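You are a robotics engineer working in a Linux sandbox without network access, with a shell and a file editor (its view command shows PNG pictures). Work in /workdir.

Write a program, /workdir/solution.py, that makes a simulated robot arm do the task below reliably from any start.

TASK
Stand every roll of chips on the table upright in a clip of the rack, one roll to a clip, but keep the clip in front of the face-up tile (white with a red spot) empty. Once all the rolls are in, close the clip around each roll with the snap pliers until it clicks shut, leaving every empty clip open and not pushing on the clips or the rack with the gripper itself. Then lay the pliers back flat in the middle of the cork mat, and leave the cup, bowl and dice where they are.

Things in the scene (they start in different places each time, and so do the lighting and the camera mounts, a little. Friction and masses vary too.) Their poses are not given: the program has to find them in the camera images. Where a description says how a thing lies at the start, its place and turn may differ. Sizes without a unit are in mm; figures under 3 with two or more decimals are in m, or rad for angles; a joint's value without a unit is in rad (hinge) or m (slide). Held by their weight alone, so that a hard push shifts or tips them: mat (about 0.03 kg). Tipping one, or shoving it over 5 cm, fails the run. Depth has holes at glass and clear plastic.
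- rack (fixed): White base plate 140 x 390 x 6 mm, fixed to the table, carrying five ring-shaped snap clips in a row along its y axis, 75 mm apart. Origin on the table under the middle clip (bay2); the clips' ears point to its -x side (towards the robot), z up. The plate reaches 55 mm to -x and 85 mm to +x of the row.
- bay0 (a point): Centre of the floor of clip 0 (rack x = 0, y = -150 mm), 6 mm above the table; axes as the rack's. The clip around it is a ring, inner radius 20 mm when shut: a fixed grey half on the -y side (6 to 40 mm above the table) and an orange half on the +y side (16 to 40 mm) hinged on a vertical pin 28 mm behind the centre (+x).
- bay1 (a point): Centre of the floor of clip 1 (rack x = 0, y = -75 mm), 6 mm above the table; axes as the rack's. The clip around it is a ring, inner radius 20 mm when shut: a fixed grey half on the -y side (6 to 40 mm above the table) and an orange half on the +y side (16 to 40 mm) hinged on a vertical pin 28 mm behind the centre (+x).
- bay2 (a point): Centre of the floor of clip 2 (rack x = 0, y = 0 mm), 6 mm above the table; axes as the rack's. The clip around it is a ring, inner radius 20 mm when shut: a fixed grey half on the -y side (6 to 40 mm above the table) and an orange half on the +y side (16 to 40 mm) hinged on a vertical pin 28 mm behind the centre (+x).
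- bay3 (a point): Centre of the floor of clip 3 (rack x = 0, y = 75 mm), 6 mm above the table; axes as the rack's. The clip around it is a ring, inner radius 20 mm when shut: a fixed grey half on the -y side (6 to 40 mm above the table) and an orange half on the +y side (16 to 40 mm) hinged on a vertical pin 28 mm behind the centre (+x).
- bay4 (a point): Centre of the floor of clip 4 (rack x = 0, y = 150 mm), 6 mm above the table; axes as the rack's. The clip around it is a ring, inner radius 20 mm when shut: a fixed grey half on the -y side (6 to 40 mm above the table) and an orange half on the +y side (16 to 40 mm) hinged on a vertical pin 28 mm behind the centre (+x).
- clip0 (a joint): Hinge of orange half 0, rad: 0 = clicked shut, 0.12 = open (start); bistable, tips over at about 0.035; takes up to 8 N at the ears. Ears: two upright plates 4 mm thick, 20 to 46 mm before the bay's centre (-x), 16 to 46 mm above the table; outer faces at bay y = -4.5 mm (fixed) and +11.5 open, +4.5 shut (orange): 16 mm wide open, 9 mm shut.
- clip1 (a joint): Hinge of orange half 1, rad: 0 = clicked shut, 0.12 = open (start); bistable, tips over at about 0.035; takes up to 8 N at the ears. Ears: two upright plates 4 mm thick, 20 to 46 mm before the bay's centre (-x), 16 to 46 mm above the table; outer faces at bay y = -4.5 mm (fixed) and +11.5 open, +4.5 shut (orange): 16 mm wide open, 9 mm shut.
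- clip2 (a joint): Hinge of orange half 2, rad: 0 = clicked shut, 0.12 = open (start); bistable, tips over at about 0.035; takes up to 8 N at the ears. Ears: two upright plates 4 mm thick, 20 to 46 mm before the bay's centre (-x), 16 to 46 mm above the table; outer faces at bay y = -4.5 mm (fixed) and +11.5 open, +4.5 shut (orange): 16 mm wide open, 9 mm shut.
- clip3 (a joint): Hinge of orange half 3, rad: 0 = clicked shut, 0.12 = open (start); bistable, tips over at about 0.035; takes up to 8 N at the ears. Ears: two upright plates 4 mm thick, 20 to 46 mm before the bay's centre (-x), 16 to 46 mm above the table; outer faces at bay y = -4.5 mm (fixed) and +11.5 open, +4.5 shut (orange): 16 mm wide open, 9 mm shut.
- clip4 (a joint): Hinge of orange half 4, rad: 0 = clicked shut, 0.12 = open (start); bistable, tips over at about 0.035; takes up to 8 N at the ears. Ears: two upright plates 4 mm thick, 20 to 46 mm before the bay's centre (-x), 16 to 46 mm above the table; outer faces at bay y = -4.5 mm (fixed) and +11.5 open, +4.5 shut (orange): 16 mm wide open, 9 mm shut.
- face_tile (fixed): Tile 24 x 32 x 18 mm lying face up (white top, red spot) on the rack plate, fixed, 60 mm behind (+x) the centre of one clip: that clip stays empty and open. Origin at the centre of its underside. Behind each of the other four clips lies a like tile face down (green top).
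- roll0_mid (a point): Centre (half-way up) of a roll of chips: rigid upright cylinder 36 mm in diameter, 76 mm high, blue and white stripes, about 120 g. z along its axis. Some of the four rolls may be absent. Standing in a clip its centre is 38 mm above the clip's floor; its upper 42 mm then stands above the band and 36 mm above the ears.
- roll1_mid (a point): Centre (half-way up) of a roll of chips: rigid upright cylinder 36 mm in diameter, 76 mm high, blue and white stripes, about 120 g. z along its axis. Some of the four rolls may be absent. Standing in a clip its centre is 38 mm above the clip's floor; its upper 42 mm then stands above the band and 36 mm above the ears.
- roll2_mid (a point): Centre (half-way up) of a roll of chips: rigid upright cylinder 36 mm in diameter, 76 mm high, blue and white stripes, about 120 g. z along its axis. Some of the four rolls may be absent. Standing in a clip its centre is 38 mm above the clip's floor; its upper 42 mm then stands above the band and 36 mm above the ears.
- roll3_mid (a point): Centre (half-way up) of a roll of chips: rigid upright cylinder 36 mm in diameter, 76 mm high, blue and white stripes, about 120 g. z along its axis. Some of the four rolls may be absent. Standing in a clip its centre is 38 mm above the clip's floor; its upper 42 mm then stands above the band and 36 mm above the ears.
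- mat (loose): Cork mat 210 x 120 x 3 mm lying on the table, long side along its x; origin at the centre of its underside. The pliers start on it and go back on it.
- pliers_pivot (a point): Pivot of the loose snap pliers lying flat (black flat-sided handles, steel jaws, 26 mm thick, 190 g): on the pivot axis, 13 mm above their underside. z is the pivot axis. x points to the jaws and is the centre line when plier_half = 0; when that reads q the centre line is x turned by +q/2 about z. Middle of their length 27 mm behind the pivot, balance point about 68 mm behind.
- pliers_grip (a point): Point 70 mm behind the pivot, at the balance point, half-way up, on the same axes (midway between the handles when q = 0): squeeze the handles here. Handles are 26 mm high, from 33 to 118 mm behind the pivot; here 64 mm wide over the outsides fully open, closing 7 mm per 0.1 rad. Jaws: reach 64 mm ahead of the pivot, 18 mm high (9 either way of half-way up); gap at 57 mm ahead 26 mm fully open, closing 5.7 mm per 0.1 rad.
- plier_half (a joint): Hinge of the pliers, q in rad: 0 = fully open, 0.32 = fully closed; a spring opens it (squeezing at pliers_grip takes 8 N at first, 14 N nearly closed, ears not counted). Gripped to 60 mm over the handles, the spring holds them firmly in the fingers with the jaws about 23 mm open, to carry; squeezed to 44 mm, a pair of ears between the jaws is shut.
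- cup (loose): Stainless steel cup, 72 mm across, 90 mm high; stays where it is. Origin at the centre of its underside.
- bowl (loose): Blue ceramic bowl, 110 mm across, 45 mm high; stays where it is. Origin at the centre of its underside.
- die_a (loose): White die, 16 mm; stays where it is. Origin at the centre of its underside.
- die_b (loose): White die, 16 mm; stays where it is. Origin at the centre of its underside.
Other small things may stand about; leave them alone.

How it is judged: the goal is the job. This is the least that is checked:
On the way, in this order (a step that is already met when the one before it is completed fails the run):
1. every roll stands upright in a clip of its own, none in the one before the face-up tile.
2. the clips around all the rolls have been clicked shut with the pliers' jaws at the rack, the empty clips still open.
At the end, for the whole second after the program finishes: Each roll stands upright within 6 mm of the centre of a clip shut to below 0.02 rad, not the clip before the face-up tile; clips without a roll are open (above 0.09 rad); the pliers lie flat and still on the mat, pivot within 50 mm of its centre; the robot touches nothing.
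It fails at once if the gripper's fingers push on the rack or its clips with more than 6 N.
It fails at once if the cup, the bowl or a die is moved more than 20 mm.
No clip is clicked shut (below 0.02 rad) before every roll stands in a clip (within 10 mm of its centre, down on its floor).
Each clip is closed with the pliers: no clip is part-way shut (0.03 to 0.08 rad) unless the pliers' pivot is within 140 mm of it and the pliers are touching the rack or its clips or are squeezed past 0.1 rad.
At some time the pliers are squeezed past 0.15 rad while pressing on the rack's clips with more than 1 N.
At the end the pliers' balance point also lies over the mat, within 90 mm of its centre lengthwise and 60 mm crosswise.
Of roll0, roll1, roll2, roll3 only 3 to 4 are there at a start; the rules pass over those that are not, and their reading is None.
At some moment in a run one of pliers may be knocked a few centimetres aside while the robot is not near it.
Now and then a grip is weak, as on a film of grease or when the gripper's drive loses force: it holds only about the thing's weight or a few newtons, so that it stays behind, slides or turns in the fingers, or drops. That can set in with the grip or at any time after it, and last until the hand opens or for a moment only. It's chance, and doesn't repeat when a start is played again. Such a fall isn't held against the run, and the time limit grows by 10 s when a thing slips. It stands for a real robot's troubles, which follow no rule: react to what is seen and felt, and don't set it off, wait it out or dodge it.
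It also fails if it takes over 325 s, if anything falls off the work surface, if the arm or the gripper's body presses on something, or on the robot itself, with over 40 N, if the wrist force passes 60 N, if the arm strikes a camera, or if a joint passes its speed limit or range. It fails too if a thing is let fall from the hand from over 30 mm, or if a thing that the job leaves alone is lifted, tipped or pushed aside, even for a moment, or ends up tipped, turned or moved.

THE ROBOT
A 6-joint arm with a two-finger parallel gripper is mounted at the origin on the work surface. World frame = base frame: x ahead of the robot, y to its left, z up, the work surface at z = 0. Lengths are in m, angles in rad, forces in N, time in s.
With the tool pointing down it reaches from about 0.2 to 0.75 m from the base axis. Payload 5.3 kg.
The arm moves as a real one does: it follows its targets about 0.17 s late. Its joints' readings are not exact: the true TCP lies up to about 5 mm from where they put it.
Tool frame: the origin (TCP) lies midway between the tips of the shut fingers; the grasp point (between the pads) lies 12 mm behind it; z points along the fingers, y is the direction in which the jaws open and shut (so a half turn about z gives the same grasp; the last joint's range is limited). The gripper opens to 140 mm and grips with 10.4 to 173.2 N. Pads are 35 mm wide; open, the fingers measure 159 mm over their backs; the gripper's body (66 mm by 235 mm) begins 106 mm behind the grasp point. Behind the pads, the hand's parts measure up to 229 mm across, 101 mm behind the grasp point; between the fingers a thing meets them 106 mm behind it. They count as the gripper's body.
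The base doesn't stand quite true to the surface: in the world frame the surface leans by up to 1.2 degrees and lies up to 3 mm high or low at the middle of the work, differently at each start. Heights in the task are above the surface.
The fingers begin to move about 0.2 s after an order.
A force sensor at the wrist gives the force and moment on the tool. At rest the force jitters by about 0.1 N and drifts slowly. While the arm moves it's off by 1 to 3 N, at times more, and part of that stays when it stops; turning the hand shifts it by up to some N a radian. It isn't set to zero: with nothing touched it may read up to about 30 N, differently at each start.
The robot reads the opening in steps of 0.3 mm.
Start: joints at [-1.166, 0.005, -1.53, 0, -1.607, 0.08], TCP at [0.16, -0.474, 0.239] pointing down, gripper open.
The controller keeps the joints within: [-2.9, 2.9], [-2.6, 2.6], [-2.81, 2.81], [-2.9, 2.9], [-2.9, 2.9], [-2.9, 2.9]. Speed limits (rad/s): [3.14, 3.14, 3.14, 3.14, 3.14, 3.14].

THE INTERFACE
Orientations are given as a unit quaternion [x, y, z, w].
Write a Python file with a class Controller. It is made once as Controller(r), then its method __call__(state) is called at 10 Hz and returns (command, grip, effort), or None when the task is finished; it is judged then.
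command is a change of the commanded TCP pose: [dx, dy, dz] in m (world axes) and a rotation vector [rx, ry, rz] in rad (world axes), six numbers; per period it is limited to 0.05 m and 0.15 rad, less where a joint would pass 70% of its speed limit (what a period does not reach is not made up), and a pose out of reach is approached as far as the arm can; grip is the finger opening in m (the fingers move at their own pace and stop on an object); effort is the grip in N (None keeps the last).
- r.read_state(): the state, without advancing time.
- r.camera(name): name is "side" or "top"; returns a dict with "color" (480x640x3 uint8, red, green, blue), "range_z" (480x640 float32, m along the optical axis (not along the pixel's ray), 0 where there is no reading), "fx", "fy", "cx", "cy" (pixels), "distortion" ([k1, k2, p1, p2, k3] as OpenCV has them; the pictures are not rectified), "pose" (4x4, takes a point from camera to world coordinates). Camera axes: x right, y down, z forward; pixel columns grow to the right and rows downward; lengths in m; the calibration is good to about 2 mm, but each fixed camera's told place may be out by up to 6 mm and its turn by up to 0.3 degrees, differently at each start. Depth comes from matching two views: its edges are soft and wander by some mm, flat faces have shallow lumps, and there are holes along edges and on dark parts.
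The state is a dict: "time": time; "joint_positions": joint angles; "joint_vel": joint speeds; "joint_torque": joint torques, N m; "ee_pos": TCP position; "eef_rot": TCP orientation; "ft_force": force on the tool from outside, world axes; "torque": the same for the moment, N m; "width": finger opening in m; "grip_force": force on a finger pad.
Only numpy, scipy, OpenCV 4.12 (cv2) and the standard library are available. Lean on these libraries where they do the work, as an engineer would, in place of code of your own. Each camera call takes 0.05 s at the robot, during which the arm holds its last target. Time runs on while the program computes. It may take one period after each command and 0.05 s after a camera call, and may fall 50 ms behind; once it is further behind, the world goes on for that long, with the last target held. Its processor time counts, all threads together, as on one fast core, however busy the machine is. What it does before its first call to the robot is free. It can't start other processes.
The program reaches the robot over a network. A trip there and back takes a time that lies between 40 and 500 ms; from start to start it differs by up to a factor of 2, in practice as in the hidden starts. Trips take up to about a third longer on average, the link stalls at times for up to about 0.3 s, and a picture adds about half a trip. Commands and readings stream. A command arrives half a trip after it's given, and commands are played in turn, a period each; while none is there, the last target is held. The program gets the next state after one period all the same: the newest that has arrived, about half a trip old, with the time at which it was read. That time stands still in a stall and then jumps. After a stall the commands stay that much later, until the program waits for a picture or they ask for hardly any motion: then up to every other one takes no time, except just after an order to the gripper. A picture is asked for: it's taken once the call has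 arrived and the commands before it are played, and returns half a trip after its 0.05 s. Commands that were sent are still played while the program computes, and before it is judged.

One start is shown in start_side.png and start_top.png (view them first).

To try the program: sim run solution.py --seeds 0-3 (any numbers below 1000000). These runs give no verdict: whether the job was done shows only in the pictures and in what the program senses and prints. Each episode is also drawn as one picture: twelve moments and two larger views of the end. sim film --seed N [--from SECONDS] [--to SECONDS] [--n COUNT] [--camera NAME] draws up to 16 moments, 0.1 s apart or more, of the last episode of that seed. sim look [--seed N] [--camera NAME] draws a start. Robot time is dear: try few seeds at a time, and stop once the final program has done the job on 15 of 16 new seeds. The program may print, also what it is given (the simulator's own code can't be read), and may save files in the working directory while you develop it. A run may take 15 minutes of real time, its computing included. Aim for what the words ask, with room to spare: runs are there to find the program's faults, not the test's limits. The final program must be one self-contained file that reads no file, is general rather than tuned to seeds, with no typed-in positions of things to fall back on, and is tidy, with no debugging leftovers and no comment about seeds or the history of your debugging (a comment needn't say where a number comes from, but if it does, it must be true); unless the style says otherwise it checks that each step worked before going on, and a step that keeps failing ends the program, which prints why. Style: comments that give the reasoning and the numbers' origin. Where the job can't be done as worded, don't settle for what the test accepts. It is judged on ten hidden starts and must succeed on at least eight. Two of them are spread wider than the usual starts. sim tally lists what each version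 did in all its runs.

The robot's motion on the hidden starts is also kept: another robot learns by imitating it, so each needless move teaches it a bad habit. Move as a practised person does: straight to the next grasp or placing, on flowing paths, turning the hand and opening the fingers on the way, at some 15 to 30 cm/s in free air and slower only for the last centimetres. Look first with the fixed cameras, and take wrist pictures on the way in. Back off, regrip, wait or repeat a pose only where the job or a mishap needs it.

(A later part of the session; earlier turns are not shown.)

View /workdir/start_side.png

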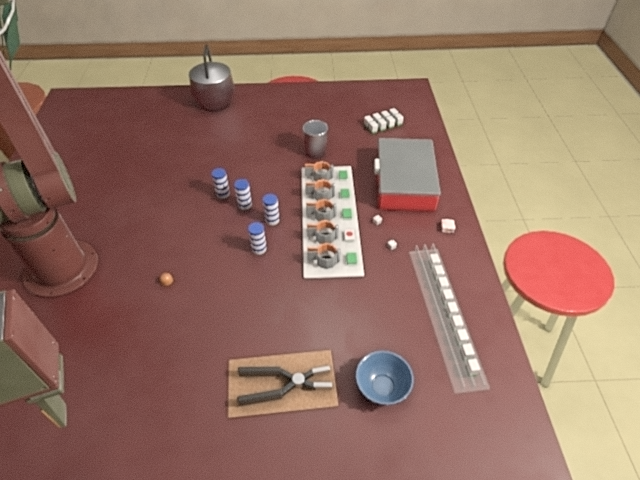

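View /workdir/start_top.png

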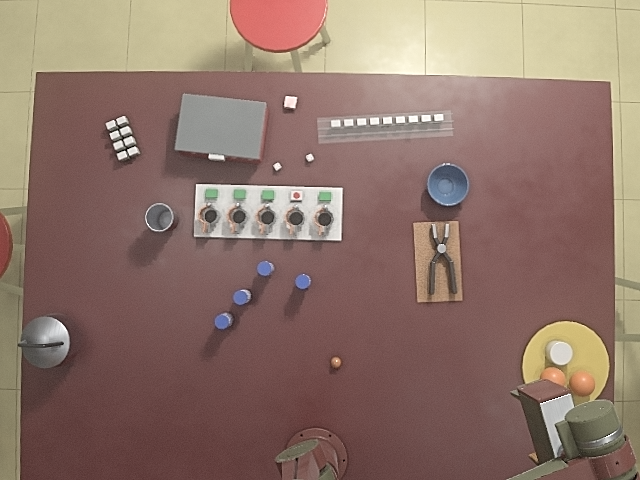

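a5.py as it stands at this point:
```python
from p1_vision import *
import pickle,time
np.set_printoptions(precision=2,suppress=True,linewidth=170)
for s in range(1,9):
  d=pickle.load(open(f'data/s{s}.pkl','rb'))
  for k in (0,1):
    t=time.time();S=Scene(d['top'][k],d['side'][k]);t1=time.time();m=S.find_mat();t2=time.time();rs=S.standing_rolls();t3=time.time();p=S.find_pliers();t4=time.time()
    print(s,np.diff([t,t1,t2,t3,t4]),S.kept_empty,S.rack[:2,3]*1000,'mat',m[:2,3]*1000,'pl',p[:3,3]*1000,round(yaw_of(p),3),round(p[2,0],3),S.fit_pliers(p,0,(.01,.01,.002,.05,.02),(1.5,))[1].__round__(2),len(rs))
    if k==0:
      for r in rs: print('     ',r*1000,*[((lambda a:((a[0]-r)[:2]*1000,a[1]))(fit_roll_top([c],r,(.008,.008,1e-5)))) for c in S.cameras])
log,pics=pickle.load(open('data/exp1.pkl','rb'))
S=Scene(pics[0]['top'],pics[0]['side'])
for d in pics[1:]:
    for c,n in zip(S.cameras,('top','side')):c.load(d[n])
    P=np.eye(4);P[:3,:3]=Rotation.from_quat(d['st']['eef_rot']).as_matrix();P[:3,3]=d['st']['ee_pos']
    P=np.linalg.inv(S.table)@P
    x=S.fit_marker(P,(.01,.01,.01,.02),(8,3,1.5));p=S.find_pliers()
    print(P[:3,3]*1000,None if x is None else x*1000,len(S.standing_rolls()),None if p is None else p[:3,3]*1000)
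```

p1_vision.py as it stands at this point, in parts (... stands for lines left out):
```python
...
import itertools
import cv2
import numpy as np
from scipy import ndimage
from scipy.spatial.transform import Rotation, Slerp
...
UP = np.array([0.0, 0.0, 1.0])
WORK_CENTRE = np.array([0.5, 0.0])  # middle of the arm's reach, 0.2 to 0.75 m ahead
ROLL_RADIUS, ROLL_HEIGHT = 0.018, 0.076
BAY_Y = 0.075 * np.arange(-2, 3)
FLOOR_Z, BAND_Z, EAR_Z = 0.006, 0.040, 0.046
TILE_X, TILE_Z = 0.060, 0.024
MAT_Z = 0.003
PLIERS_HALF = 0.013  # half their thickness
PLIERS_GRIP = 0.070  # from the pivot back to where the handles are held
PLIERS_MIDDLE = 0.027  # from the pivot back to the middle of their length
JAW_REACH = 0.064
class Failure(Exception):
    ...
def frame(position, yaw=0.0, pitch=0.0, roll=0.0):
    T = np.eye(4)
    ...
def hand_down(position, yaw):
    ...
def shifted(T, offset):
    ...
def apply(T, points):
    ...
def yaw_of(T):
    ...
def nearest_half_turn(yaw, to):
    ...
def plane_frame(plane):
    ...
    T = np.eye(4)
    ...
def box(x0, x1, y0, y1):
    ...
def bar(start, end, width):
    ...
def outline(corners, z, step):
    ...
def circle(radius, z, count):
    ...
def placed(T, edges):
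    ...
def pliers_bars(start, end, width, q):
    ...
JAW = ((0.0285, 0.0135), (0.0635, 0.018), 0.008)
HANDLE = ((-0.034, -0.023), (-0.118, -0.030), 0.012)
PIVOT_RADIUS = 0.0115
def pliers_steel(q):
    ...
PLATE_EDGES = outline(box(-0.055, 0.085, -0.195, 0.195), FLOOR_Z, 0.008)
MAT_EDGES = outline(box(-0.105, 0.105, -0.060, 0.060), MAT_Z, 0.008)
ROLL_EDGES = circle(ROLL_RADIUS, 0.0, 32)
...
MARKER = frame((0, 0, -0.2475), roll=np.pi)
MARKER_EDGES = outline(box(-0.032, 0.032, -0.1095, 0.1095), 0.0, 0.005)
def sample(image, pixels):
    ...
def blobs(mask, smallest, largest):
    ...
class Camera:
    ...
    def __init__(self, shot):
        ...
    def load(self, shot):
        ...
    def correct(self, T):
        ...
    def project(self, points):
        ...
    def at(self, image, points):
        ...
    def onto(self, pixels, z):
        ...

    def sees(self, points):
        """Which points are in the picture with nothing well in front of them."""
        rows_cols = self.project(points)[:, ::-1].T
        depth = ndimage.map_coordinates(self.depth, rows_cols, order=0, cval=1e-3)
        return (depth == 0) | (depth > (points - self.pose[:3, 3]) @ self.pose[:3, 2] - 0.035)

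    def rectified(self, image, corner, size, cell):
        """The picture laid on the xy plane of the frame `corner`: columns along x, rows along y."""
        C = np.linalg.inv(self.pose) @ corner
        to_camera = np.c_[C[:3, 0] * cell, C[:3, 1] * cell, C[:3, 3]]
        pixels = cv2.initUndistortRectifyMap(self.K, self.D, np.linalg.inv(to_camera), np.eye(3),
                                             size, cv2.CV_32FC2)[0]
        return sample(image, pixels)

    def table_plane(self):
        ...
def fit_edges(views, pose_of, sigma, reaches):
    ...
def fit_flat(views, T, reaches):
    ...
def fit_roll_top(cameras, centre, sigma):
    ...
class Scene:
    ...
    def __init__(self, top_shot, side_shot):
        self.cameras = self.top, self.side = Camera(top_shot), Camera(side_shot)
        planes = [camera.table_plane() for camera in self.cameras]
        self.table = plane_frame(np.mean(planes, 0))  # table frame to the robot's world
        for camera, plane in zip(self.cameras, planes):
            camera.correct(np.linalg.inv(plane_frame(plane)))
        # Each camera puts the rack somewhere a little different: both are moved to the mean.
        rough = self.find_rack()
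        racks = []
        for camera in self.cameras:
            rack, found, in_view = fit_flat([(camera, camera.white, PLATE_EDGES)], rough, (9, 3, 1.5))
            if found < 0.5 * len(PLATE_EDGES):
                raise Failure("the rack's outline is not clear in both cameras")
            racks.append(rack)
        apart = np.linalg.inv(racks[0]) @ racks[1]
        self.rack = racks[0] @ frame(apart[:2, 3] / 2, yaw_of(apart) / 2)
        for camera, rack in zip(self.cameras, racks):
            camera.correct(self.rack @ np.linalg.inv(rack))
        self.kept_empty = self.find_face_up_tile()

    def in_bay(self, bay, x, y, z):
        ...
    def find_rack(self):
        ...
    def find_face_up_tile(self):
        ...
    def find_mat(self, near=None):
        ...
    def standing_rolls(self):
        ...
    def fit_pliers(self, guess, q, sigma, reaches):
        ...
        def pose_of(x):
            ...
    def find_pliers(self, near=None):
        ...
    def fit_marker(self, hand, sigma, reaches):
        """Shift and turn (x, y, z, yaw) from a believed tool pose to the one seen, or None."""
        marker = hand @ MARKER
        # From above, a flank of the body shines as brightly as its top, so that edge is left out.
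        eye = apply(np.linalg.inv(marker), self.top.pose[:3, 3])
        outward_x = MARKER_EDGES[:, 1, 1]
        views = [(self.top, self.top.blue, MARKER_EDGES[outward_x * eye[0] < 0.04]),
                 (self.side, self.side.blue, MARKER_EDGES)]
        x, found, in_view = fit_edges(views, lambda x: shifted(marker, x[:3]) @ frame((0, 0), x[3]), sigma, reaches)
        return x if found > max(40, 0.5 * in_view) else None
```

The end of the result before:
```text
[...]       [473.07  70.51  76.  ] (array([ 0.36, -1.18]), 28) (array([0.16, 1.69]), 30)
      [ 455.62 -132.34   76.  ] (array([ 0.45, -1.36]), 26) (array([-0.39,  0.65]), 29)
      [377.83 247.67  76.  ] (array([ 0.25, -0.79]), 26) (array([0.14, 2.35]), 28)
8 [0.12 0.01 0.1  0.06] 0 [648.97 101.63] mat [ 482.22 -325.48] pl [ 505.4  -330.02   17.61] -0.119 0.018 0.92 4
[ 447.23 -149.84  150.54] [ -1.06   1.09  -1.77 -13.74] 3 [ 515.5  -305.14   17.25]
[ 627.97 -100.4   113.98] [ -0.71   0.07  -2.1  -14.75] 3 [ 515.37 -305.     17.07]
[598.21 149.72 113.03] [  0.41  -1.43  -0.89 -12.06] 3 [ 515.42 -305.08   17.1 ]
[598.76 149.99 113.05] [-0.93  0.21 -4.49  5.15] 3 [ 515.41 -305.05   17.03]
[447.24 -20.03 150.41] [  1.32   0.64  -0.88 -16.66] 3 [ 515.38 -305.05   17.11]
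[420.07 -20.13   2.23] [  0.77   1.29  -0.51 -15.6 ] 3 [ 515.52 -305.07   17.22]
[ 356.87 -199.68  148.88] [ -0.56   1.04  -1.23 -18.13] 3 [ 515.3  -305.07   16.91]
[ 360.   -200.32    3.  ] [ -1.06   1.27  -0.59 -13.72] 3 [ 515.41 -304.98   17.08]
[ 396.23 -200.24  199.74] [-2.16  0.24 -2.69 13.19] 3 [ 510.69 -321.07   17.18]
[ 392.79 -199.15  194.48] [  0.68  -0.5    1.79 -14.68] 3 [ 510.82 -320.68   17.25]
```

```bash
cd /workdir; python3 - <<'E'
s=open('p1_vision.py').read()
s=s.replace('''            rack, found, in_view = fit_flat([(camera, camera.white, PLATE_EDGES)], rough, (9, 3, 1.5))
            if found < 0.5 * len(PLATE_EDGES):''','''            edges = camera.clean_edges(rough, PLATE_EDGES, 0.25)
            rack, found, _ = fit_flat([(camera, camera.white, edges)], rough, (9, 3, 1.5))
            if found < 0.5 * len(edges):''')
s=s.replace('''    def rectified(self''','''    def clean_edges(self, T, edges, grazing):
        """The edges of a top face whose flank faces the camera by no more than the sine `grazing`.

        A flank in view may be lit as brightly as the top, and then the edge is found too far out.
        """
        points, tangents = placed(T, edges).transpose(1, 0, 2)
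        to_eye = self.pose[:3, 3] - points
        facing = (np.cross(tangents, T[:3, 2]) * to_eye).sum(1) / np.linalg.norm(to_eye, axis=1)
        return edges[facing < grazing]

    def rectified(self''')
s=s.replace('''        # From above, a flank of the body shines as brightly as its top, so that edge is left out.
        eye = apply(np.linalg.inv(marker), self.top.pose[:3, 3])
        outward_x = MARKER_EDGES[:, 1, 1]
        views = [(self.top, self.top.blue, MARKER_EDGES[outward_x * eye[0] < 0.04]),
''','''        # The body's flanks are dark, but shine at the grazing angles of the top camera.
        views = [(self.top, self.top.blue, self.top.clean_edges(marker, MARKER_EDGES, 0.02)),
''')
open('p1_vision.py','w').write(s)
E
python3 a5.py | grep -v mat
```

```text
      [ 516.96 -125.61   76.  ] (array([-0.07,  0.26]), 30) (array([ 0.04, -0.34]), 32)
      [482.82 119.59  76.  ] (array([-0.36,  0.22]), 29) (array([ 0.38, -0.29]), 30)
      [397.65 258.43  76.  ] (array([-0.65,  0.24]), 32) (array([ 0.63, -0.46]), 32)
      [551.23 380.18  76.  ] (array([-0.38,  0.55]), 31) (array([ 0.33, -0.67]), 32)
      [523.22  71.1   76.  ] (array([-0.32,  0.27]), 26) (array([ 1.33, -0.09]), 24)
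      [ 486.8  -119.51   76.  ] (array([-0.91, -0.6 ]), 31) (array([0.82, 0.69]), 31)
      [420.22 157.    76.  ] (array([-0.34,  0.18]), 29) (array([ 0.87, -0.33]), 32)
      [560.31 396.03  76.  ] (array([0.07, 0.35]), 24) (array([-0.1 , -0.32]), 32)
      [517.09  69.32  76.  ] (array([-0.15, -0.07]), 30) (array([ 0.21, -0.05]), 32)
      [514.51 -37.92  76.  ] (array([-0.12, -0.24]), 31) (array([0.12, 0.22]), 31)
      [376.95 190.16  76.  ] (array([-0.42,  0.07]), 28) (array([0.49, 0.01]), 32)
      [482.98 -57.84  76.  ] (array([ 0.04, -0.11]), 32) (array([-0. ,  0.2]), 29)
      [449.65  90.76  76.  ] (array([ 0.24, -0.1 ]), 29) (array([-0.34, -0.08]), 30)
      [398.57 223.54  76.  ] (array([0.28, 0.14]), 29) (array([-0.31, -0.04]), 29)
      [538.6   16.24  76.  ] (array([ 0.28, -0.01]), 30) (array([-0.87, -0.18]), 27)
      [468.5 277.9  76. ] (array([-0.32,  0.45]), 28) (array([ 0.26, -0.63]), 32)
      [445.67 -18.84  76.  ] (array([0.13, 0.58]), 31) (array([-0.58, -0.7 ]), 27)
      [389.26 169.3   76.  ] (array([-0.18,  0.33]), 30) (array([ 1.04, -1.  ]), 29)
      [504.82  26.75  76.  ] (array([0.28, 0.01]), 25) (array([-0.34, -0.06]), 30)
      [413.58 365.06  76.  ] (array([-0.03,  0.56]), 23) (array([-0.22, -0.81]), 29)
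      [399.   164.09  76.  ] (array([0.11, 0.09]), 29) (array([-0.1 , -0.16]), 29)
      [360.64 297.03  76.  ] (array([0.02, 0.37]), 27) (array([-0.04, -0.61]), 30)
      [514.85  38.42  76.  ] (array([-1.02, -0.09]), 27) (array([ 0.87, -0.17]), 29)
      [449.66 146.16  76.  ] (array([-0.92,  0.32]), 28) (array([ 1.07, -0.48]), 29)
      [ 446.43 -105.25   76.  ] (array([-1.21, -0.59]), 29) (array([ 0.81, -0.05]), 29)
      [387.88 174.7   76.  ] (array([-0.46,  0.04]), 31) (array([ 1.35, -0.3 ]), 28)
      [520.47  -8.73  76.  ] (array([0.32, 0.11]), 31) (array([-0.47, -0.21]), 28)
      [473.34  70.8   76.  ] (array([0.04, 0.27]), 28) (array([-0.03, -0.26]), 30)
      [ 455.59 -132.82   76.  ] (array([0.4 , 0.76]), 25) (array([-0.29, -0.6 ]), 29)
      [378.02 248.47  76.  ] (array([0.02, 0.16]), 26) (array([ 0.01, -0.11]), 28)
[ 447.23 -149.84  150.54] [ -1.58   2.27  -4.32 -13.84] 3 [ 515.3  -304.58   13.75]
[ 627.97 -100.4   113.98] [ -0.4    1.36  -4.73 -15.03] 3 [ 515.14 -304.41   13.62]
[598.21 149.72 113.03] [  0.37   0.52  -3.24 -12.  ] 3 [ 515.21 -304.49   13.67]
[598.76 149.99 113.05] [-1.03  4.57 -8.79 14.29] 3 [ 515.21 -304.42   13.63]
[447.24 -20.03 150.41] [  0.91   2.05  -3.44 -18.53] 3 [ 515.15 -304.45   13.68]
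[420.07 -20.13   2.23] [  0.34   2.64  -3.53 -16.13] 3 [ 515.32 -304.48   13.86]
[ 356.87 -199.68  148.88] [ -1.5    1.95  -4.09 -18.76] 3 [ 515.06 -304.51   13.41]
[ 360.   -200.32    3.  ] [ -1.77   2.2   -3.72 -13.21] 3 [ 515.21 -304.46   13.56]
[ 396.23 -200.24  199.74] [-3.18  1.32 -5.27 11.95] 3 [ 510.47 -320.18   13.55]
[ 392.79 -199.15  194.48] [  0.06   1.07  -0.66 -14.93] 3 [ 510.48 -320.22   13.7 ]
```

```bash
cd /workdir; python3 - <<'E'
s=open('p1_vision.py').read()
s=s.replace('''            edges = camera.clean_edges(rough, PLATE_EDGES, 0.25)
''','''            # A white flank in view blends with the top: where it is narrow its middle is taken
            # for the edge, where it is broad that edge is left out.
            facing = camera.flank_facing(rough, PLATE_EDGES)
            edges = PLATE_EDGES.copy()
            edges[facing > 0, 0, 2] = FLOOR_Z / 2
            edges = edges[facing < 0.35]
''')
a=s.index('    def clean_edges');b=s.index('    def rectified')
s=s[:a]+'''    def flank_facing(self, T, edges):
        """Sine of the angle under which the flank below each edge of a top face is seen (< 0: hidden)."""
        points, tangents = placed(T, edges).transpose(1, 0, 2)
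        to_eye = self.pose[:3, 3] - points
        return (np.cross(tangents, T[:3, 2]) * to_eye).sum(1) / np.linalg.norm(to_eye, axis=1)

'''+s[b:]
s=s.replace("self.top.clean_edges(marker, MARKER_EDGES, 0.02)","MARKER_EDGES[self.top.flank_facing(marker, MARKER_EDGES) < 0.02]").replace("-0.2475","-0.246")
open('p1_vision.py','w').write(s)
E
python3 a5.py | grep -v mat | awk '{print}' | cut -c1-110
cat > p2_motion.py <<'E'


# ---------------------------------------------------------------- obstacles and paths

class Relief:
    """Height of what stands on the table, on a grid, for planning clear paths and grasps."""

    CELL, CORNER, SHAPE = 0.004, np.array([0.0, -0.8]), (250, 400)

    def __init__(self, scene):
        self.height = np.zeros(self.SHAPE)
        cloud = scene.top.cloud
        z = cv2.medianBlur(np.nan_to_num(cloud[..., 2]), 3)
        arm = cv2.dilate((z > 0.16).astype(np.uint8), np.ones((9, 9))) > 0  # with its smeared rim
        solid = (z > 0.014) & ~arm & np.isfinite(cloud[..., 2])
        np.maximum.at(self.height, self.cells(cloud[solid]), z[solid])
        for bay in range(5):  # depth blurs thin walls lower than they are
            for x, radius in ((0, 0.029), (-0.036, 0.013), (0.026, 0.008)):
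                self.paint(scene.in_bay(bay, x, 0.003, 0), radius, EAR_Z)

    def cells(self, points):
        index = np.round((points[..., :2] - self.CORNER) / self.CELL).astype(int)
        return tuple(np.moveaxis(np.clip(index, 0, np.array(self.SHAPE) - 1), -1, 0))

    def paint(self, centre, radius, height):
        row, col = self.cells(np.asarray(centre))
        cv2.circle(self.height, (int(col), int(row)), round(radius / self.CELL), float(height), -1)

    def clearance(self, points):
        """How far the lowest of the points is above whatever stands under it; the bare table aside."""
        below = self.height[self.cells(points)]
        return np.min(points[..., 2] - below, initial=1.0, where=below > 0)


def grid(x0, x1, y0, y1, z):
    """Points covering a level rectangle, closely enough to hit anything on the relief."""
    xs, ys = (np.linspace(a, b, int((b - a) / 0.006) + 2) for a, b in ((x0, x1), (y0, y1)))
    return np.array([(x, y, z) for x in xs for y in ys])


def rounded(before, corner, after):
    t = np.linspace(0, 1, 24)[:, None]
    return (1 - t) ** 2 * before + 2 * t * (1 - t) * corner + t ** 2 * after


def arch(start, goal, height, rise=0.0, drop=0.0):
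    """Points from start straight up by `rise`, over at `height`, and straight down the last `drop`."""
    across = (goal - start) * (1, 1, 0)
    leg = across * min(0.5, 0.09 / max(np.linalg.norm(across), 1e-6))
    over_start, over_goal = np.r_[start[:2], height], np.r_[goal[:2], height]
    return np.vstack([start, rounded(start + UP * rise, over_start, over_start + leg),
                      rounded(over_goal - leg, over_goal, goal + UP * drop), goal])


def poses_along(points, start, goal):
    """Positions at most 1 mm apart along a line of points, with the hand turning as it moves across."""
    turn = Rotation.from_matrix([start[:3, :3], goal[:3, :3]])
    lengths = np.r_[0, np.cumsum(np.linalg.norm(np.diff(points, axis=0), axis=1) + 1e-9)]
    s = np.linspace(0, lengths[-1], max(int(lengths[-1] / 0.001), 60))
    positions = np.transpose([np.interp(s, lengths, axis) for axis in np.transpose(points)])
    across = np.r_[0, np.cumsum(np.linalg.norm(np.diff(positions[:, :2], axis=0), axis=1) + 1e-9)]
    share = across / across[-1]
    return positions, Slerp([0, 1], turn)(share * share * (3 - 2 * share))


# ---------------------------------------------------------------- the arm

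PERIOD = 0.1
FREE_SPEED, TURN_SPEED, ACCELERATION = 0.28, 1.1, 0.7


class Arm:
    """Moves the tool in the table frame. Motions are generators that yield one command a period."""

    def __init__(self, robot, table):
        self.robot, self.table = robot, table
        self.state = robot.read_state()
        self.shift, self.twist = np.zeros(3), 0.0  # from where the readings put the tool to where it is seen
        self.target = self.reading()
        self.grip, self.effort = self.state["width"], 20.0

    def reading(self):
        T = frame(self.state["ee_pos"])
        T[:3, :3] = Rotation.from_quat(self.state["eef_rot"]).as_matrix()
        return np.linalg.inv(self.table) @ T

    def corrected(self, T):
        return shifted(T, self.shift) @ frame((0, 0), -self.twist)  # the tool's z points down

    def pose(self):
        """Where the tool is, as of the newest state."""
        return self.corrected(self.reading())

    def aim(self):
        """Where the tool has been told to be."""
        return self.corrected(self.target)

    def force(self):
        return self.table[:3, :3].T @ self.state["ft_force"]

    def torque(self):
        return self.table[:3, :3].T @ self.state["torque"]

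    def command(self, pose):
        target = shifted(pose @ frame((0, 0), self.twist), -self.shift)
        turn = Rotation.from_matrix(target[:3, :3] @ self.target[:3, :3].T).as_rotvec()
        step = target[:3, 3] - self.target[:3, 3]
        self.target = target
        return np.r_[self.table[:3, :3] @ step, self.table[:3, :3] @ turn]

    def hold(self, periods):
        for _ in range(periods):
            yield np.zeros(6)

    def until(self, condition, periods):
        """Hold still until the condition is met; returns whether it was in time."""
        for _ in range(periods):
            if condition():
                return True
            yield np.zeros(6)
        return condition()

    def at_rest(self):
        near = np.linalg.norm(self.reading()[:3, 3] - self.target[:3, 3]) < 0.005
        return near and np.abs(self.state["joint_vel"]).max() < 0.012

    def move(self, goal, points=None, speed=None, stop=None, on_the_way=None):
        """Go to goal, straight or along points, as fast as speed(positions) and the bends allow.

        on_the_way(position) is called each period. Returns False if stop() ended the move early.
        """
        start = self.aim()
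        points = np.array([start[:3, 3], goal[:3, 3]]) if points is None else points
        positions, turns = poses_along(points, start, goal)
        steps = np.diff(positions, axis=0)
        angles = (turns[:-1].inv() * turns[1:]).magnitude()
        lengths = np.maximum(np.linalg.norm(steps, axis=1), angles * FREE_SPEED / TURN_SPEED) + 1e-9
        heading = ndimage.uniform_filter1d(steps / lengths[:, None], 7, axis=0, mode="nearest")
        bend = np.r_[0, np.linalg.norm(np.diff(heading, axis=0), axis=1) / lengths[1:], 0]
        v = np.minimum(FREE_SPEED if speed is None else speed(positions), np.sqrt(1.5 * ACCELERATION / (bend + 1e-6)))
        v[0] = v[-1] = 0
        s = np.r_[0, np.cumsum(lengths)]
        ramp = 2 * ACCELERATION * s
        v = np.sqrt(np.minimum(ramp + np.minimum.accumulate(v ** 2 - ramp),
                               np.minimum.accumulate((v ** 2 + ramp)[::-1])[::-1] - ramp).clip(0))
        times = np.r_[0, np.cumsum(2 * lengths / (v[:-1] + v[1:]))]
        count = int(np.ceil(times[-1] / PERIOD))
        # Averaging over two periods takes the jerk out of starting and stopping.
        index = np.interp(np.linspace(0, times[-1], count + 1), times, np.arange(len(times)))
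        index = np.convolve(np.r_[index, index[-1]], (0.5, 0.5), "valid")
        for i in np.round(index).astype(int):
            if stop is not None and stop():
                return False
            pose = frame(positions[i])
            pose[:3, :3] = turns[i].as_matrix()
            if on_the_way is not None:
                on_the_way(positions[i])
            yield self.command(pose)
        return True


def slow_near(*places):
    """A speed limit that falls to v within r of each (point, r, v) and is free elsewhere."""
    def speed(positions):
        limit = np.full(len(positions), FREE_SPEED)
        for point, radius, v in places:
            near = np.linalg.norm(positions - point, axis=1) < radius
            limit[near] = np.minimum(limit[near], v)
        return limit
    return speed
E
cat > p3_task.py <<'E'


# ---------------------------------------------------------------- the job

# The fingertips go 25 mm down a roll, which leaves them 11 mm above the ears once it is in its clip.
ROLL_BITE = 0.025
ROLL_OPENING, ROLL_RELEASE = 0.062, 0.050
ROLL_EFFORT = 18.0  # ample for 1.2 N of weight, yet a roll that meets a rim slips before the wrist is overloaded
# An open clip's orange half stands 3.4 mm off (28 mm x 0.12 rad), so the most play is half that way over.
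SEAT_Y = 0.0017
HOVER_Z = EAR_Z + 0.014  # underside of a carried roll, with room for it to have slid in the fingers

PLIERS_OPENING, PLIERS_CARRY, PLIERS_SHUT = 0.088, 0.061, 0.042
PLIERS_EFFORT = 45.0  # spring and ears need about 30 N at the pads' front edges
PLIERS_TIP_Z = 0.005  # fingertips above the pliers' underside
JAWS_Z = 0.031  # half-way up the ears
JAWS_OUT, JAWS_IN = -0.060, -0.030  # jaw tips in a bay: clear of the ears, and 16 mm over them
OPEN_EARS_Y = 0.004  # middle of the open ears near their ends

SENSOR_BEHIND = 0.25  # from the TCP back to where moments are read, measured by pressing on the table
TRIES = 5


class Controller:
    def __init__(self, r):
        self.robot = r
        self.arm = None
        self.job = self.run()

    def __call__(self, state):
        if self.arm is not None:
            self.arm.state = state
        try:
            return next(self.job), self.arm.grip, self.arm.effort
        except StopIteration:
            print("Done.")
        except Failure as failure:
            print(f"Giving up: {failure}.")
        return None

    def note(self, message):
        print(f"{self.arm.state['time']:6.1f} s  {message}")

    def run(self):
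        self.scene = scene = Scene(self.robot.camera("top"), self.robot.camera("side"))
        self.arm = Arm(self.robot, scene.table)
        self.calibrated = False
        self.mat, self.pliers = scene.find_mat(), scene.find_pliers()
        if self.mat is None or self.pliers is None:
            raise Failure("the mat or the pliers are not in view")
        self.count_rolls()
        self.roll_count = len(self.loose) + len(self.seated)
        if not 3 <= self.roll_count <= 4:
            raise Failure(f"{self.roll_count} rolls found where there should be 3 or 4")
        self.note(f"{self.roll_count} rolls; clip {scene.kept_empty} stays empty")
        yield from self.rack_rolls()
        yield from self.shut_clips()

    # ------------------------------------------------------------ looking

    def look(self):
        """Take both pictures with the arm at rest, so that its readings hold for them."""
        yield from self.arm.hold(2)  # the arm follows 0.17 s late
        for name, camera in zip(("top", "side"), self.scene.cameras):
            camera.load(self.robot.camera(name))
        self.arm.state = self.robot.read_state()

    def calibrate(self):
        """Correct the arm's readings by where the cameras see the gripper's body."""
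        arm = self.arm
        if self.calibrated:  # the errors change by a mm or two across the table
            x = self.scene.fit_marker(arm.pose(), (0.002, 0.002, 0.001, 0.003), (3, 1.5))
        else:
            x = self.scene.fit_marker(arm.pose(), (0.01, 0.01, 0.01, 0.02), (9, 3, 1.5))
        if x is not None:
            arm.shift, arm.twist, self.calibrated = arm.shift + x[:3], arm.twist + x[3], True
        return x is not None

    def count_rolls(self):
        """Sort the upright rolls in view into those in a clip and those still loose."""
        self.seated, self.loose = [], []
        self.relief = Relief(self.scene)
        for top in self.scene.standing_rolls():
            self.relief.paint(top, ROLL_RADIUS, top[2])
            off = [np.linalg.norm((top - self.scene.in_bay(bay, 0, 0, 0))[:2]) for bay in range(5)]
            if min(off) < 0.008 and np.argmin(off) != self.scene.kept_empty:
                self.seated.append(int(np.argmin(off)))
            else:
                self.loose.append(top)

    def recount_rolls(self):
        """After a mishap: find all the rolls again, moving the arm aside only if it hides some."""
        for turn in (None, -0.9, 0.9):
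            if turn is not None:
                yield from self.step_aside(turn)
            yield from self.look()
            self.count_rolls()
            if len(self.loose) + len(self.seated) >= self.roll_count:
                return
        raise Failure("a roll cannot be found")

    def step_aside(self, bearing):
        start = self.arm.aim()
        goal = hand_down((0.42 * np.cos(bearing), 0.42 * np.sin(bearing), 0.2), bearing)
        yield from self.arm.move(goal, arch(start[:3, 3], goal[:3, 3], 0.2, max(0, 0.1 - start[2, 3])))

    # ------------------------------------------------------------ travelling

    def clear_arch(self, goal, probes, rise=0.0, drop=0.0):
        """The lowest arch to goal on which the probes (points fixed to the tool) clear everything."""
        start = self.arm.aim()
        a, b = start[:3, 3], goal[:3, 3]
        lowest = max(a[2] + rise + 0.02 * (rise > 0), b[2] + drop + 0.02 * (drop > 0))
        for lift in np.arange(0, 0.1, 0.015):
            for steep in (0, 0.5, 0.9):
                height = lowest + lift
                points = arch(a, b, height, rise + steep * (height - a[2] - rise), drop + steep * (height - b[2] - drop))
                positions, turns = poses_along(points, start, goal)
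                swept = positions[::4, None] + np.einsum("nij,pj->npi", turns[::4].as_matrix(), probes)
                underway = np.minimum(*(np.linalg.norm(positions[::4, :2] - p[:2], axis=1) for p in (a, b))) > 0.004
                if self.relief.clearance(swept[underway]) > 0.008:
                    return points
        return points

    def reach(self, goal, opening, drop=0.0):
        """Bring the empty hand to goal, setting the fingers once they are clear of what they let go."""
        arm = self.arm
        start = arm.aim()[:3, 3]
        rise = max(0.0, 0.086 - start[2])  # above a roll in its clip
        half = max(opening, min(arm.grip, PLIERS_OPENING)) / 2 + 0.018
        points = self.clear_arch(goal, grid(-0.026, 0.026, -half, half, 0.0), rise, drop)
        if start[2] > goal[2, 3] + 0.08 and drop == 0:  # from high up, one slope down
            over = goal[:3, 3] + UP * 0.05
            points = np.vstack([start, rounded((start + over) / 2, over, goal[:3, 3])])

        def open_when_clear(position):
            if position[2] >= start[2] + rise - 0.001:
                arm.grip = opening

        speed = slow_near((goal[:3, 3], 0.02 * (drop > 0), 0.1))
        yield from arm.move(goal, points, speed, on_the_way=open_when_clear)

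    # ------------------------------------------------------------ rolls

    def next_roll(self):
        """The roll and bay that begin the shortest round of all the loose rolls, ending at the pliers."""
        free = [bay for bay in range(5) if bay != self.scene.kept_empty and bay not in self.seated]
        seats = {bay: self.scene.in_bay(bay, 0, 0, 0)[:2] for bay in free}

        def length(plan):
            rolls, bays = plan
            stops = [p for roll, bay in zip(rolls, bays) for p in (self.loose[roll][:2], seats[bay])]
            stops = [self.arm.aim()[:2, 3], *stops, self.pliers[:2, 3]]
            return np.linalg.norm(np.diff(stops, axis=0), axis=1).sum() + np.ptp(BAY_Y[[*bays, *self.seated]])

        count = len(self.loose)
        rolls, bays = min(itertools.product(itertools.permutations(range(count)),
                                            itertools.permutations(free, count)), key=length)
        return self.loose.pop(rolls[0]), bays[0]

    def yaw_to_show(self, place):
        """The hand's yaw at which the side camera looks straight between the fingers."""
        sight = place - self.scene.side.pose[:3, 3]
        return np.arctan2(sight[1], sight[0]) - np.pi

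    def grasp_yaw(self, top, wanted):
        """The yaw nearest to the wanted one that leaves room round the open fingers."""
        def cost(yaw):
            hand = hand_down(top - UP * ROLL_BITE, yaw)
            inner, outer = ROLL_OPENING / 2, ROLL_OPENING / 2 + 0.012
            blocked = sum(self.relief.clearance(apply(hand, grid(-0.0175 - m, 0.0175 + m, -outer - m, outer + m, 0))) < 0.004
                          for m in (0.0, 0.004, 0.008, 0.012))
            return 2 * blocked + abs(yaw - wanted)
        return min(wanted + np.radians(np.arange(-90, 91, 7.5)), key=cost)

    def rack_rolls(self):
        """Stand every roll in a clip; ends over the pliers with all the rolls seen in place."""
        for _ in range(self.roll_count + TRIES + 1):
            if not self.loose:
                yield from self.hover_over_pliers()
                self.count_rolls()
                if len(self.seated) == self.roll_count:
                    return
                self.note("not every roll is seen in a clip")
                yield from self.recount_rolls()
                continue
            top, bay = self.next_roll()
            if (yield from self.place_roll(top, bay)):
                self.seated.append(bay)
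                self.relief.paint(self.scene.in_bay(bay, 0, 0, 0), ROLL_RADIUS, FLOOR_Z + ROLL_HEIGHT)
                self.note(f"a roll stands in clip {bay}")
            else:
                yield from self.recount_rolls()
        raise Failure("the rolls keep slipping or missing their clips")

    def place_roll(self, top, bay):
        arm, scene = self.arm, self.scene
        seat = scene.in_bay(bay, 0, SEAT_Y, FLOOR_Z)
        show = self.yaw_to_show(seat)
        standing = self.relief.height.copy()
        self.relief.paint(top, ROLL_RADIUS + 0.010, 0)
        grasp = hand_down(top - UP * ROLL_BITE, self.grasp_yaw(top, show))
        self.relief.height, lifted = standing, self.relief.height
        if self.calibrated:
            yield from self.reach(grasp, ROLL_OPENING, drop=0.086 - grasp[2, 3])
        else:
            yield from self.reach(shifted(grasp, UP * 0.06), ROLL_OPENING)
            yield from self.look()
            if not self.calibrate():
                raise Failure("the gripper is not seen where the arm's readings put it")
            yield from arm.move(grasp, rounded(arm.aim()[:3, 3], grasp[:3, 3] + UP * 0.045, grasp[:3, 3]),
                                slow_near((grasp[:3, 3], 0.02, 0.1)))
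        self.relief.height = lifted

        def gone():
            return arm.state["width"] < 2 * ROLL_RADIUS - 0.005

        arm.grip, arm.effort = 0.02, ROLL_EFFORT
        yield from arm.until(lambda: arm.state["width"] < 2 * ROLL_RADIUS + 0.003, 20)
        held = apply(np.linalg.inv(arm.pose()), top) * (1, 0, 1)  # the fingers centre it between them

        def hand_for(underside):
            hand = hand_down((0, 0, 0), show)
            return shifted(hand, underside + UP * ROLL_HEIGHT - apply(hand, held))

        hover = np.r_[seat[:2], HOVER_Z]
        underside = apply(frame(held + UP * ROLL_HEIGHT), circle(ROLL_RADIUS + 0.006, 0, 24)[:, 0])
        yield from arm.move(hand_for(hover), self.clear_arch(hand_for(hover), underside, rise=0.006), stop=gone)
        nudge = np.zeros(3)
        for _ in range(TRIES):
            if gone():
                break
            yield from self.look()
            self.calibrate()
            self.pliers = self.find_pliers_again()
            seen = None if gone() else self.see_held_roll(apply(arm.pose(), held))
            if seen is None:
                break
            held = apply(np.linalg.inv(arm.pose()), seen)
            away = yield from self.lower_roll(hand_for(seat + nudge))
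            if away is None:
                arm.grip = ROLL_RELEASE
                lost = gone()
                yield from arm.until(lambda: arm.state["width"] > 2 * ROLL_RADIUS + 0.004, 20)
                return not lost
            self.note("the roll met the clip's rim")
            nudge += 0.0015 * away
            yield from arm.move(hand_for(hover))
        self.note("the roll is lost from the fingers")
        arm.grip = ROLL_OPENING
        return False

    def see_held_roll(self, expected):
        """The centre of the held roll's top, from the side camera, or None."""
        side = [self.scene.side]
        # One view cannot tell lower from nearer. A small miss is shared between the two; a big one can
        # only be a slide down the pads, since nothing has pushed the roll sideways.
        fits = [fit_roll_top(side, expected - UP * slide, (0.002, 0.0015, 0.01)) for slide in (0, 0.008, 0.016)]
        top, found = max(fits, key=lambda fit: fit[1])
        if abs(top[2] - expected[2]) < 0.005:
            top, found = fit_roll_top(side, expected, (0.003, 0.002, 0.0015))
        self.note(f"held roll {np.round((top - expected) * 1000, 1)} {found} {[f[1] for f in fits]}")
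        return top if found >= 14 else None

    def lower_roll(self, goal):
        """Lower the roll onto the clip's floor. Returns None, or if it is blocked the way to dodge."""
        arm = self.arm
        force, torque = arm.force(), arm.torque()
        end = goal[:3, 3]

        def speed(positions):
            # News of a contact takes about 0.5 s to come back, so the rim is passed slowly.
            underside = positions[:, 2] - end[2] + FLOOR_Z
            return np.select([underside > EAR_Z + 0.001, underside > BAND_Z - 0.008], [0.1, 0.018], 0.06)

        def blocked():
            return arm.force()[2] - force[2] > 5 and arm.pose()[2, 3] > end[2] + 0.004

        start = arm.aim()[:3, 3]
        lined_up = np.r_[end[:2], min(start[2], end[2] + EAR_Z - FLOOR_Z + 0.003)]
        points = np.vstack([rounded(start, np.r_[end[:2], start[2]], lined_up), end])
        if (yield from arm.move(goal, points, speed, stop=blocked)):
            yield from arm.until(lambda: blocked() or arm.pose()[2, 3] < end[2] + 0.004, 15)
            if not blocked():
                return None
        # The line of the force meets the roll's underside where the rim is touched.
        push, moment = arm.force() - force, arm.torque() - torque
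        lever = SENSOR_BEHIND + ROLL_HEIGHT - ROLL_BITE
        touch = np.array([-moment[1] - lever * push[0], moment[0] - lever * push[1], 0]) / push[2]
        self.note(f"touch {touch} {push}")
        return -touch / np.linalg.norm(touch)

    # ------------------------------------------------------------ pliers

    def find_pliers_again(self):
        pliers = self.scene.find_pliers(self.pliers)
        return self.pliers if pliers is None else pliers

    def pliers_grasp(self):
        grip = apply(self.pliers, (-PLIERS_GRIP, 0, 0))
        on_mat = np.all(abs(apply(np.linalg.inv(self.mat), grip)[:2]) < (0.13, 0.09))
        return hand_down((*grip[:2], MAT_Z * on_mat + PLIERS_TIP_Z), yaw_of(self.pliers))

    def hover_over_pliers(self):
        yield from self.reach(shifted(self.pliers_grasp(), UP * 0.055), PLIERS_OPENING)
        yield from self.look()
        self.calibrate()

    def shut_clips(self):
        to_do = sorted(self.seated)
        for _ in range(TRIES):
            if (yield from self.take_pliers()):
                yield from self.snap_all(to_do)
                yield from self.lay_pliers_down()
            yield from self.look()
            return

    def take_pliers(self):
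        arm = self.arm
        self.pliers = self.scene.find_pliers(self.pliers)
        grasp = self.pliers_grasp()
        start, end = arm.aim()[:3, 3], grasp[:3, 3]
        yield from arm.move(grasp, np.vstack([rounded(start, np.r_[end[:2], start[2]], end + UP * 0.032), end]),
                            slow_near((end, 0.02, 0.08)))
        arm.grip, arm.effort = PLIERS_CARRY, PLIERS_EFFORT
        yield from arm.until(lambda: arm.state["width"] < PLIERS_CARRY + 0.002, 20)
        self.held = np.linalg.inv(arm.pose()) @ frame((*self.pliers[:2, 3], end[2] - PLIERS_TIP_Z + PLIERS_HALF), yaw_of(self.pliers))
        self.relief.paint(apply(self.pliers, (-PLIERS_MIDDLE, 0, 0)), 0.1, 0)
        return True

    def jaws_at(self, bay, x, y):
        """The tool pose that puts the jaws' tips at (x, y) of a bay."""
        return self.scene.rack @ frame((x - JAW_REACH, BAY_Y[bay] + y, JAWS_Z)) @ np.linalg.inv(self.held)

    def snap_all(self, bays):
        arm = self.arm
        for i, bay in enumerate(bays):
            out = self.jaws_at(bay, JAWS_OUT, OPEN_EARS_Y)
            if i == 0:
                probes = apply(self.held, grid(-0.122, 0.068, -0.04, 0.04, -PLIERS_HALF))
                yield from arm.move(out, self.clear_arch(out, probes, rise=0.006))
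            else:
                a, b = arm.aim()[:3, 3], out[:3, 3]
                back = self.jaws_at(bays[i - 1], JAWS_OUT, 0)[:3, 3]
                yield from arm.move(out, np.vstack([a, rounded(a + 0.55 * (back - a), back, back + 0.3 * (b - back)), b]))
            yield from self.look()
            expected = arm.pose() @ self.held
            pose, quality = self.scene.fit_pliers(expected, 0.07, (0.004, 0.002, 0.002, 0.02, 0.02), (3, 1.5, 1.5))
            d = np.linalg.inv(expected) @ pose
            self.note(f"pliers tip {np.round((apply(d,(JAW_REACH,0,0))-(JAW_REACH,0,0))*1000,1)} yaw {yaw_of(d):.3f} pitch {-d[2,0]:.3f} q {quality:.2f} w {arm.state['width']:.4f} f {arm.state['grip_force']:.1f}")
            self.held = np.linalg.inv(arm.pose()) @ frame(pose[:3, 3], yaw_of(pose))
            yield from self.snap(bay)

    def snap(self, bay):
        arm = self.arm
        force = arm.force()
        goal = self.jaws_at(bay, JAWS_IN, OPEN_EARS_Y)
        a = arm.aim()[:3, 3]
        points = np.vstack([rounded(a, self.jaws_at(bay, JAWS_OUT + 0.002, OPEN_EARS_Y)[:3, 3], self.jaws_at(bay, -0.050, OPEN_EARS_Y)[:3, 3]), goal[:3, 3]])
        yield from arm.move(goal, points, lambda p: np.full(len(p), 0.03))
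        for share in (0.25, 0.5, 0.75, 1.0):
            arm.grip = PLIERS_CARRY + share * (PLIERS_SHUT - PLIERS_CARRY)
            yield arm.command(self.jaws_at(bay, JAWS_IN, OPEN_EARS_Y * (1 - share)))
        yield from arm.hold(10)
        self.note(f"squeezed w {arm.state['width']:.4f} f {arm.state['grip_force']:.1f} {np.round(self.scene.rack[:3,:3].T@(arm.force()-force),1)}")
        arm.grip = PLIERS_CARRY
        yield from arm.until(lambda: arm.state["width"] > PLIERS_CARRY - 0.004, 15)

    def lay_pliers_down(self):
        arm = self.arm
        now = arm.aim() @ self.held
        rest = frame((*self.mat[:2, 3], MAT_Z + PLIERS_HALF + 0.001), nearest_half_turn(yaw_of(self.mat), yaw_of(now))) @ frame((PLIERS_MIDDLE, 0))
        goal = rest @ np.linalg.inv(self.held)
        back = arm.aim()[:3, 3] - now[:3, 0] * 0.03
        yield from arm.move(shifted(arm.aim(), -now[:3, 0] * 0.03))
        probes = apply(self.held, grid(-0.122, 0.068, -0.04, 0.04, -PLIERS_HALF))
        yield from arm.move(goal, self.clear_arch(goal, probes, drop=0.006), slow_near((goal[:3, 3], 0.01, 0.03)))
        arm.grip = PLIERS_OPENING
        yield from arm.until(lambda: arm.state["width"] > 0.072, 20)
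        yield from arm.move(shifted(arm.aim(), UP * 0.07))
E
cat > wrap.py <<'E'

# ---- dev wrapper
import pickle as _p, os as _os, time as _t, traceback as _tb
_C=Controller
class _R:
    def __init__(s,r): s.r=r; s.pics=[]
    def read_state(s): return s.r.read_state()
    def camera(s,n):
        c=s.r.camera(n); s.pics.append((n,c,s.r.read_state())); return c
class Controller(_C):
    def __init__(s,r):
        s._r=_R(r); s._log=[]; s._notes=[]; super().__init__(s._r)
    def note(s,m): s._notes.append((len(s._log),len(s._r.pics),m)); super().note(m)
    def __call__(s,st):
        try: o=super().__call__(st)
        except Exception: print(_tb.format_exc()); o=None
        if s.arm is not None: s._log.append((dict(st),s.arm.aim(),s.arm.pose(),s.arm.grip,len(s._r.pics),s.arm.shift.copy(),s.arm.twist))
        if o is None:
            k=f"{s._r.pics[0][1]['pose'][0,3]*1e5:.0f}"
            _p.dump(dict(log=s._log,pics=s._r.pics,notes=s._notes),open(f'data/r{k}.pkl','wb')); print('saved',k)
        return o
E
cat > mk.sh <<'E'
cat p1_vision.py p2_motion.py p3_task.py > solution.py; cat solution.py ${1:-} wrap.py > dev.py
E
sh mk.sh; sim run dev.py --seeds 1-2
```

```text
      [ 516.94 -125.61   76.  ] (array([0.06, 0.31]), 30) (array([-0.05, -0.4 ]), 32)
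      [482.83 119.61  76.  ] (array([-0.23,  0.24]), 29) (array([ 0.25, -0.35]), 30)
      [397.66 258.44  76.  ] (array([-0.49,  0.3 ]), 32) (array([ 0.45, -0.53]), 32)
      [551.23 380.16  76.  ] (array([-0.39,  0.57]), 31) (array([ 0.34, -0.63]), 32)
      [523.48  71.17  76.  ] (array([-0.19,  0.19]), 26) (array([ 0.7 , -0.12]), 25)
      [ 486.8  -119.46   76.  ] (array([-0.3 , -0.73]), 31) (array([0.24, 0.74]), 31)
      [420.38 156.96  76.  ] (array([-0.23,  0.05]), 29) (array([ 0.48, -0.15]), 32)
      [560.32 396.03  76.  ] (array([0.04, 0.32]), 24) (array([-0.1 , -0.33]), 32)
      [517.11  69.34  76.  ] (array([-0.2 , -0.09]), 30) (array([ 0.21, -0.11]), 32)
      [514.51 -37.92  76.  ] (array([-0.13, -0.24]), 31) (array([0.15, 0.22]), 31)
      [376.93 190.16  76.  ] (array([-0.44,  0.07]), 28) (array([0.5 , 0.03]), 32)
      [482.97 -57.85  76.  ] (array([ 0.  , -0.12]), 32) (array([0.05, 0.19]), 29)
      [449.62  90.75  76.  ] (array([ 0.23, -0.06]), 29) (array([-0.29, -0.09]), 30)
      [398.56 223.56  76.  ] (array([0.25, 0.13]), 29) (array([-0.25, -0.09]), 29)
      [538.56  16.22  76.  ] (array([ 0.3, -0. ]), 30) (array([-0.81, -0.13]), 28)
      [468.5 277.9  76. ] (array([-0.36,  0.42]), 28) (array([ 0.31, -0.59]), 32)
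      [445.65 -18.85  76.  ] (array([0.12, 0.56]), 31) (array([-0.48, -0.65]), 27)
      [389.24 169.28  76.  ] (array([-0.2,  0.3]), 30) (array([ 1.06, -0.95]), 29)
      [504.83  26.76  76.  ] (array([ 0.22, -0.  ]), 25) (array([-0.33, -0.1 ]), 30)
      [413.6  365.05  76.  ] (array([-0.07,  0.61]), 23) (array([-0.22, -0.82]), 29)
      [399.01 164.14  76.  ] (array([0.07, 0.06]), 29) (array([-0.08, -0.22]), 29)
      [360.65 297.    76.  ] (array([-0.01,  0.39]), 27) (array([-0.08, -0.57]), 30)
      [514.82  38.42  76.  ] (array([-0.78, -0.05]), 27) (array([ 0.65, -0.23]), 29)
      [449.59 146.21  76.  ] (array([-0.63,  0.28]), 28) (array([ 0.88, -0.53]), 29)
      [ 446.39 -105.33   76.  ] (array([-0.94, -0.49]), 29) (array([ 0.62, -0.03]), 29)
      [388.01 174.72  76.  ] (array([-0.38,  0.06]), 31) (array([ 0.99, -0.38]), 28)
      [520.49  -8.7   76.  ] (array([0.26, 0.07]), 31) (array([-0.44, -0.21]), 28)
      [473.36  70.79  76.  ] (array([-0.03,  0.26]), 28) (array([-0.05, -0.24]), 30)
      [ 455.59 -132.81   76.  ] (array([0.39, 1.12]), 27) (array([-0.21, -0.56]), 29)
      [378.04 248.46  76.  ] (array([-0.04,  0.15]), 26) (array([ 0.01, -0.1 ]), 28)
[ 447.23 -149.84  150.54] [ -1.54   2.28  -2.82 -13.71] 3 [ 515.27 -304.56   13.7 ]
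[ 627.97 -100.4   113.98] [ -0.37   1.41  -3.33 -14.98] 3 [ 515.12 -304.4    13.57]
[598.21 149.72 113.03] [  0.36   0.57  -1.78 -12.01] 3 [ 515.17 -304.45   13.61]
[598.76 149.99 113.05] [-1.13  5.11 -7.71 13.23] 3 [ 515.17 -304.4    13.57]
[447.24 -20.03 150.41] [  0.75   2.09  -2.01 -18.69] 3 [ 515.13 -304.43   13.61]
[420.07 -20.13   2.23] [  0.21   2.67  -2.07 -16.25] 3 [ 515.31 -304.43   13.81]
[ 356.87 -199.68  148.88] [ -1.51   1.91  -2.56 -18.93] 3 [ 515.05 -304.48   13.36]
[ 360.   -200.32    3.  ] [ -1.81   2.22  -2.24 -13.1 ] 3 [ 515.18 -304.43   13.52]
[ 396.23 -200.24  199.74] [-4.13  1.41 -3.99 10.3 ] 3 [ 510.44 -320.17   13.52]
[ 392.79 -199.15  194.48] [  0.03   2.01   0.53 -14.88] 3 [ 510.49 -320.19   13.64]
seed 1: ran (52.66 s, 0.98 s of it while the program computed)
  peaks (forces smoothed over 0.04 s; joint_speed as a share of its limit): {'wrist_N': 30.88, 'joint_speed': 0.4}
  printed:
       0.7 s  3 rolls; clip 1 stays empty
       8.2 s  held roll [ 0.1  0.2 -8.9] 20 [16, 17, 20]
      10.6 s  a roll stands in clip 3
      15.5 s  held roll [ 1.9 -1.1 -0.7] 19 [15, 15, 15]
      18.1 s  a roll stands in clip 4
      21.1 s  the roll is lost from the fingers
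      31.3 s  held roll [ 3.4 -0.3 -0.1] 16 [12, 14, 12]
      32.1 s  touch [-0.01499582 -0.00732256  0.        ] [-0.19945794  0.66762381  5.60134549]
      32.1 s  the roll met the clip's rim
      33.5 s  held roll [ 1.5 -0.1 -0. ] 15 [13, 13, 15]
      34.6 s  touch [-0.01938056 -0.00188625  0.        ] [-1.96851922  1.47380649 18.70633992]
      34.6 s  the roll met the clip's rim
      36.0 s  held roll [-0.6  1.8  1. ] 19 [18, 12, 13]
      37.1 s  touch [-0.0291891   0.00771034  0.        ] [-0.62209019  1.18125176 13.59562572]
      37.1 s  the roll met the clip's rim
      38.5 s  held roll [ 1.  -0.1 -0. ] 17 [16, 16, 16]
      39.6 s  touch [0.00062533 0.00490773 0.        ] [0.05455914 1.02685839 6.92992779]
      39.6 s  the roll met the clip's rim
      41.0 s  held roll [1.2 0.6 0.4] 20 [18, 18, 14]
      42.2 s  touch [-0.02079586  0.00804284  0.        ] [-0.7373536   1.34893213 12.92600757]
      42.2 s  the roll met the clip's rim
      42.7 s  the roll is lost from the fingers
    Giving up: a roll cannot be found.
    saved 51215
seed 2: ran (68.23 s, 0.61 s of it while the program computed)
  peaks (forces smoothed over 0.04 s; joint_speed as a share of its limit): {'wrist_N': 29.41, 'joint_speed': 0.47}
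  printed:
       0.7 s  4 rolls; clip 1 stays empty
       8.1 s  held roll [ 0.2 -0.2 -9.4] 23 [23, 22, 22]
       9.2 s  touch [-0.00619903 -0.0110812   0.        ] [-2.26914206  2.48808008 10.43396399]
       9.2 s  the roll met the clip's rim
      10.6 s  held roll [0.9 0.6 0.4] 30 [28, 29, 17]
      11.9 s  touch [-0.00477613 -0.01914836  0.        ] [-3.49221751  4.01126446 16.15721608]
      11.9 s  the roll met the clip's rim
      13.3 s  held roll [-0.3  0.1  0.1] 27 [27, 27, 5]
      15.8 s  a roll stands in clip 2
      20.5 s  held roll [ 3.3 -0.8 -0.6] 22 [21, 21, 16]
      22.8 s  a roll stands in clip 4
      27.1 s  held roll [ 1.1 -1.3 -0.8] 28 [27, 29, 14]
      29.7 s  a roll stands in clip 3
      34.2 s  held roll [-0.  -0.6 -0.2] 26 [26, 24, 13]
      36.7 s  a roll stands in clip 0
      43.6 s  pliers tip [0.3 0.1 3.3] yaw 0.003 pitch -0.015 q 0.71 w 0.0612 f 7.7
      46.2 s  squeezed w 0.0445 f 45.0 [-5.9 -6.2  0.1]
      48.7 s  pliers tip [2.2 0.5 1.2] yaw 0.006 pitch -0.007 q 0.77 w 0.0612 f 7.7
      51.2 s  squeezed w 0.0443 f 44.9 [ 0.1  0.7 -0.6]
      53.5 s  pliers tip [ 0.7 -1.   0.1] yaw -0.001 pitch -0.002 q 0.73 w 0.0612 f 7.7
      56.1 s  squeezed w 0.0443 f 45.0 [-4.6 -3.   0.5]
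      58.5 s  pliers tip [ 0.4  1.3 -1.1] yaw 0.009 pitch 0.002 q 0.78 w 0.0612 f 7.7
      61.1 s  squeezed w 0.0443 f 44.9 [-5.  -1.5  0.3]
    Done.
    saved 49120
seed 1 drawn, picture: /workdir/pics/film_11_1.png
seed 2 drawn, picture: /workdir/pics/film_11_2.png
2 run
```

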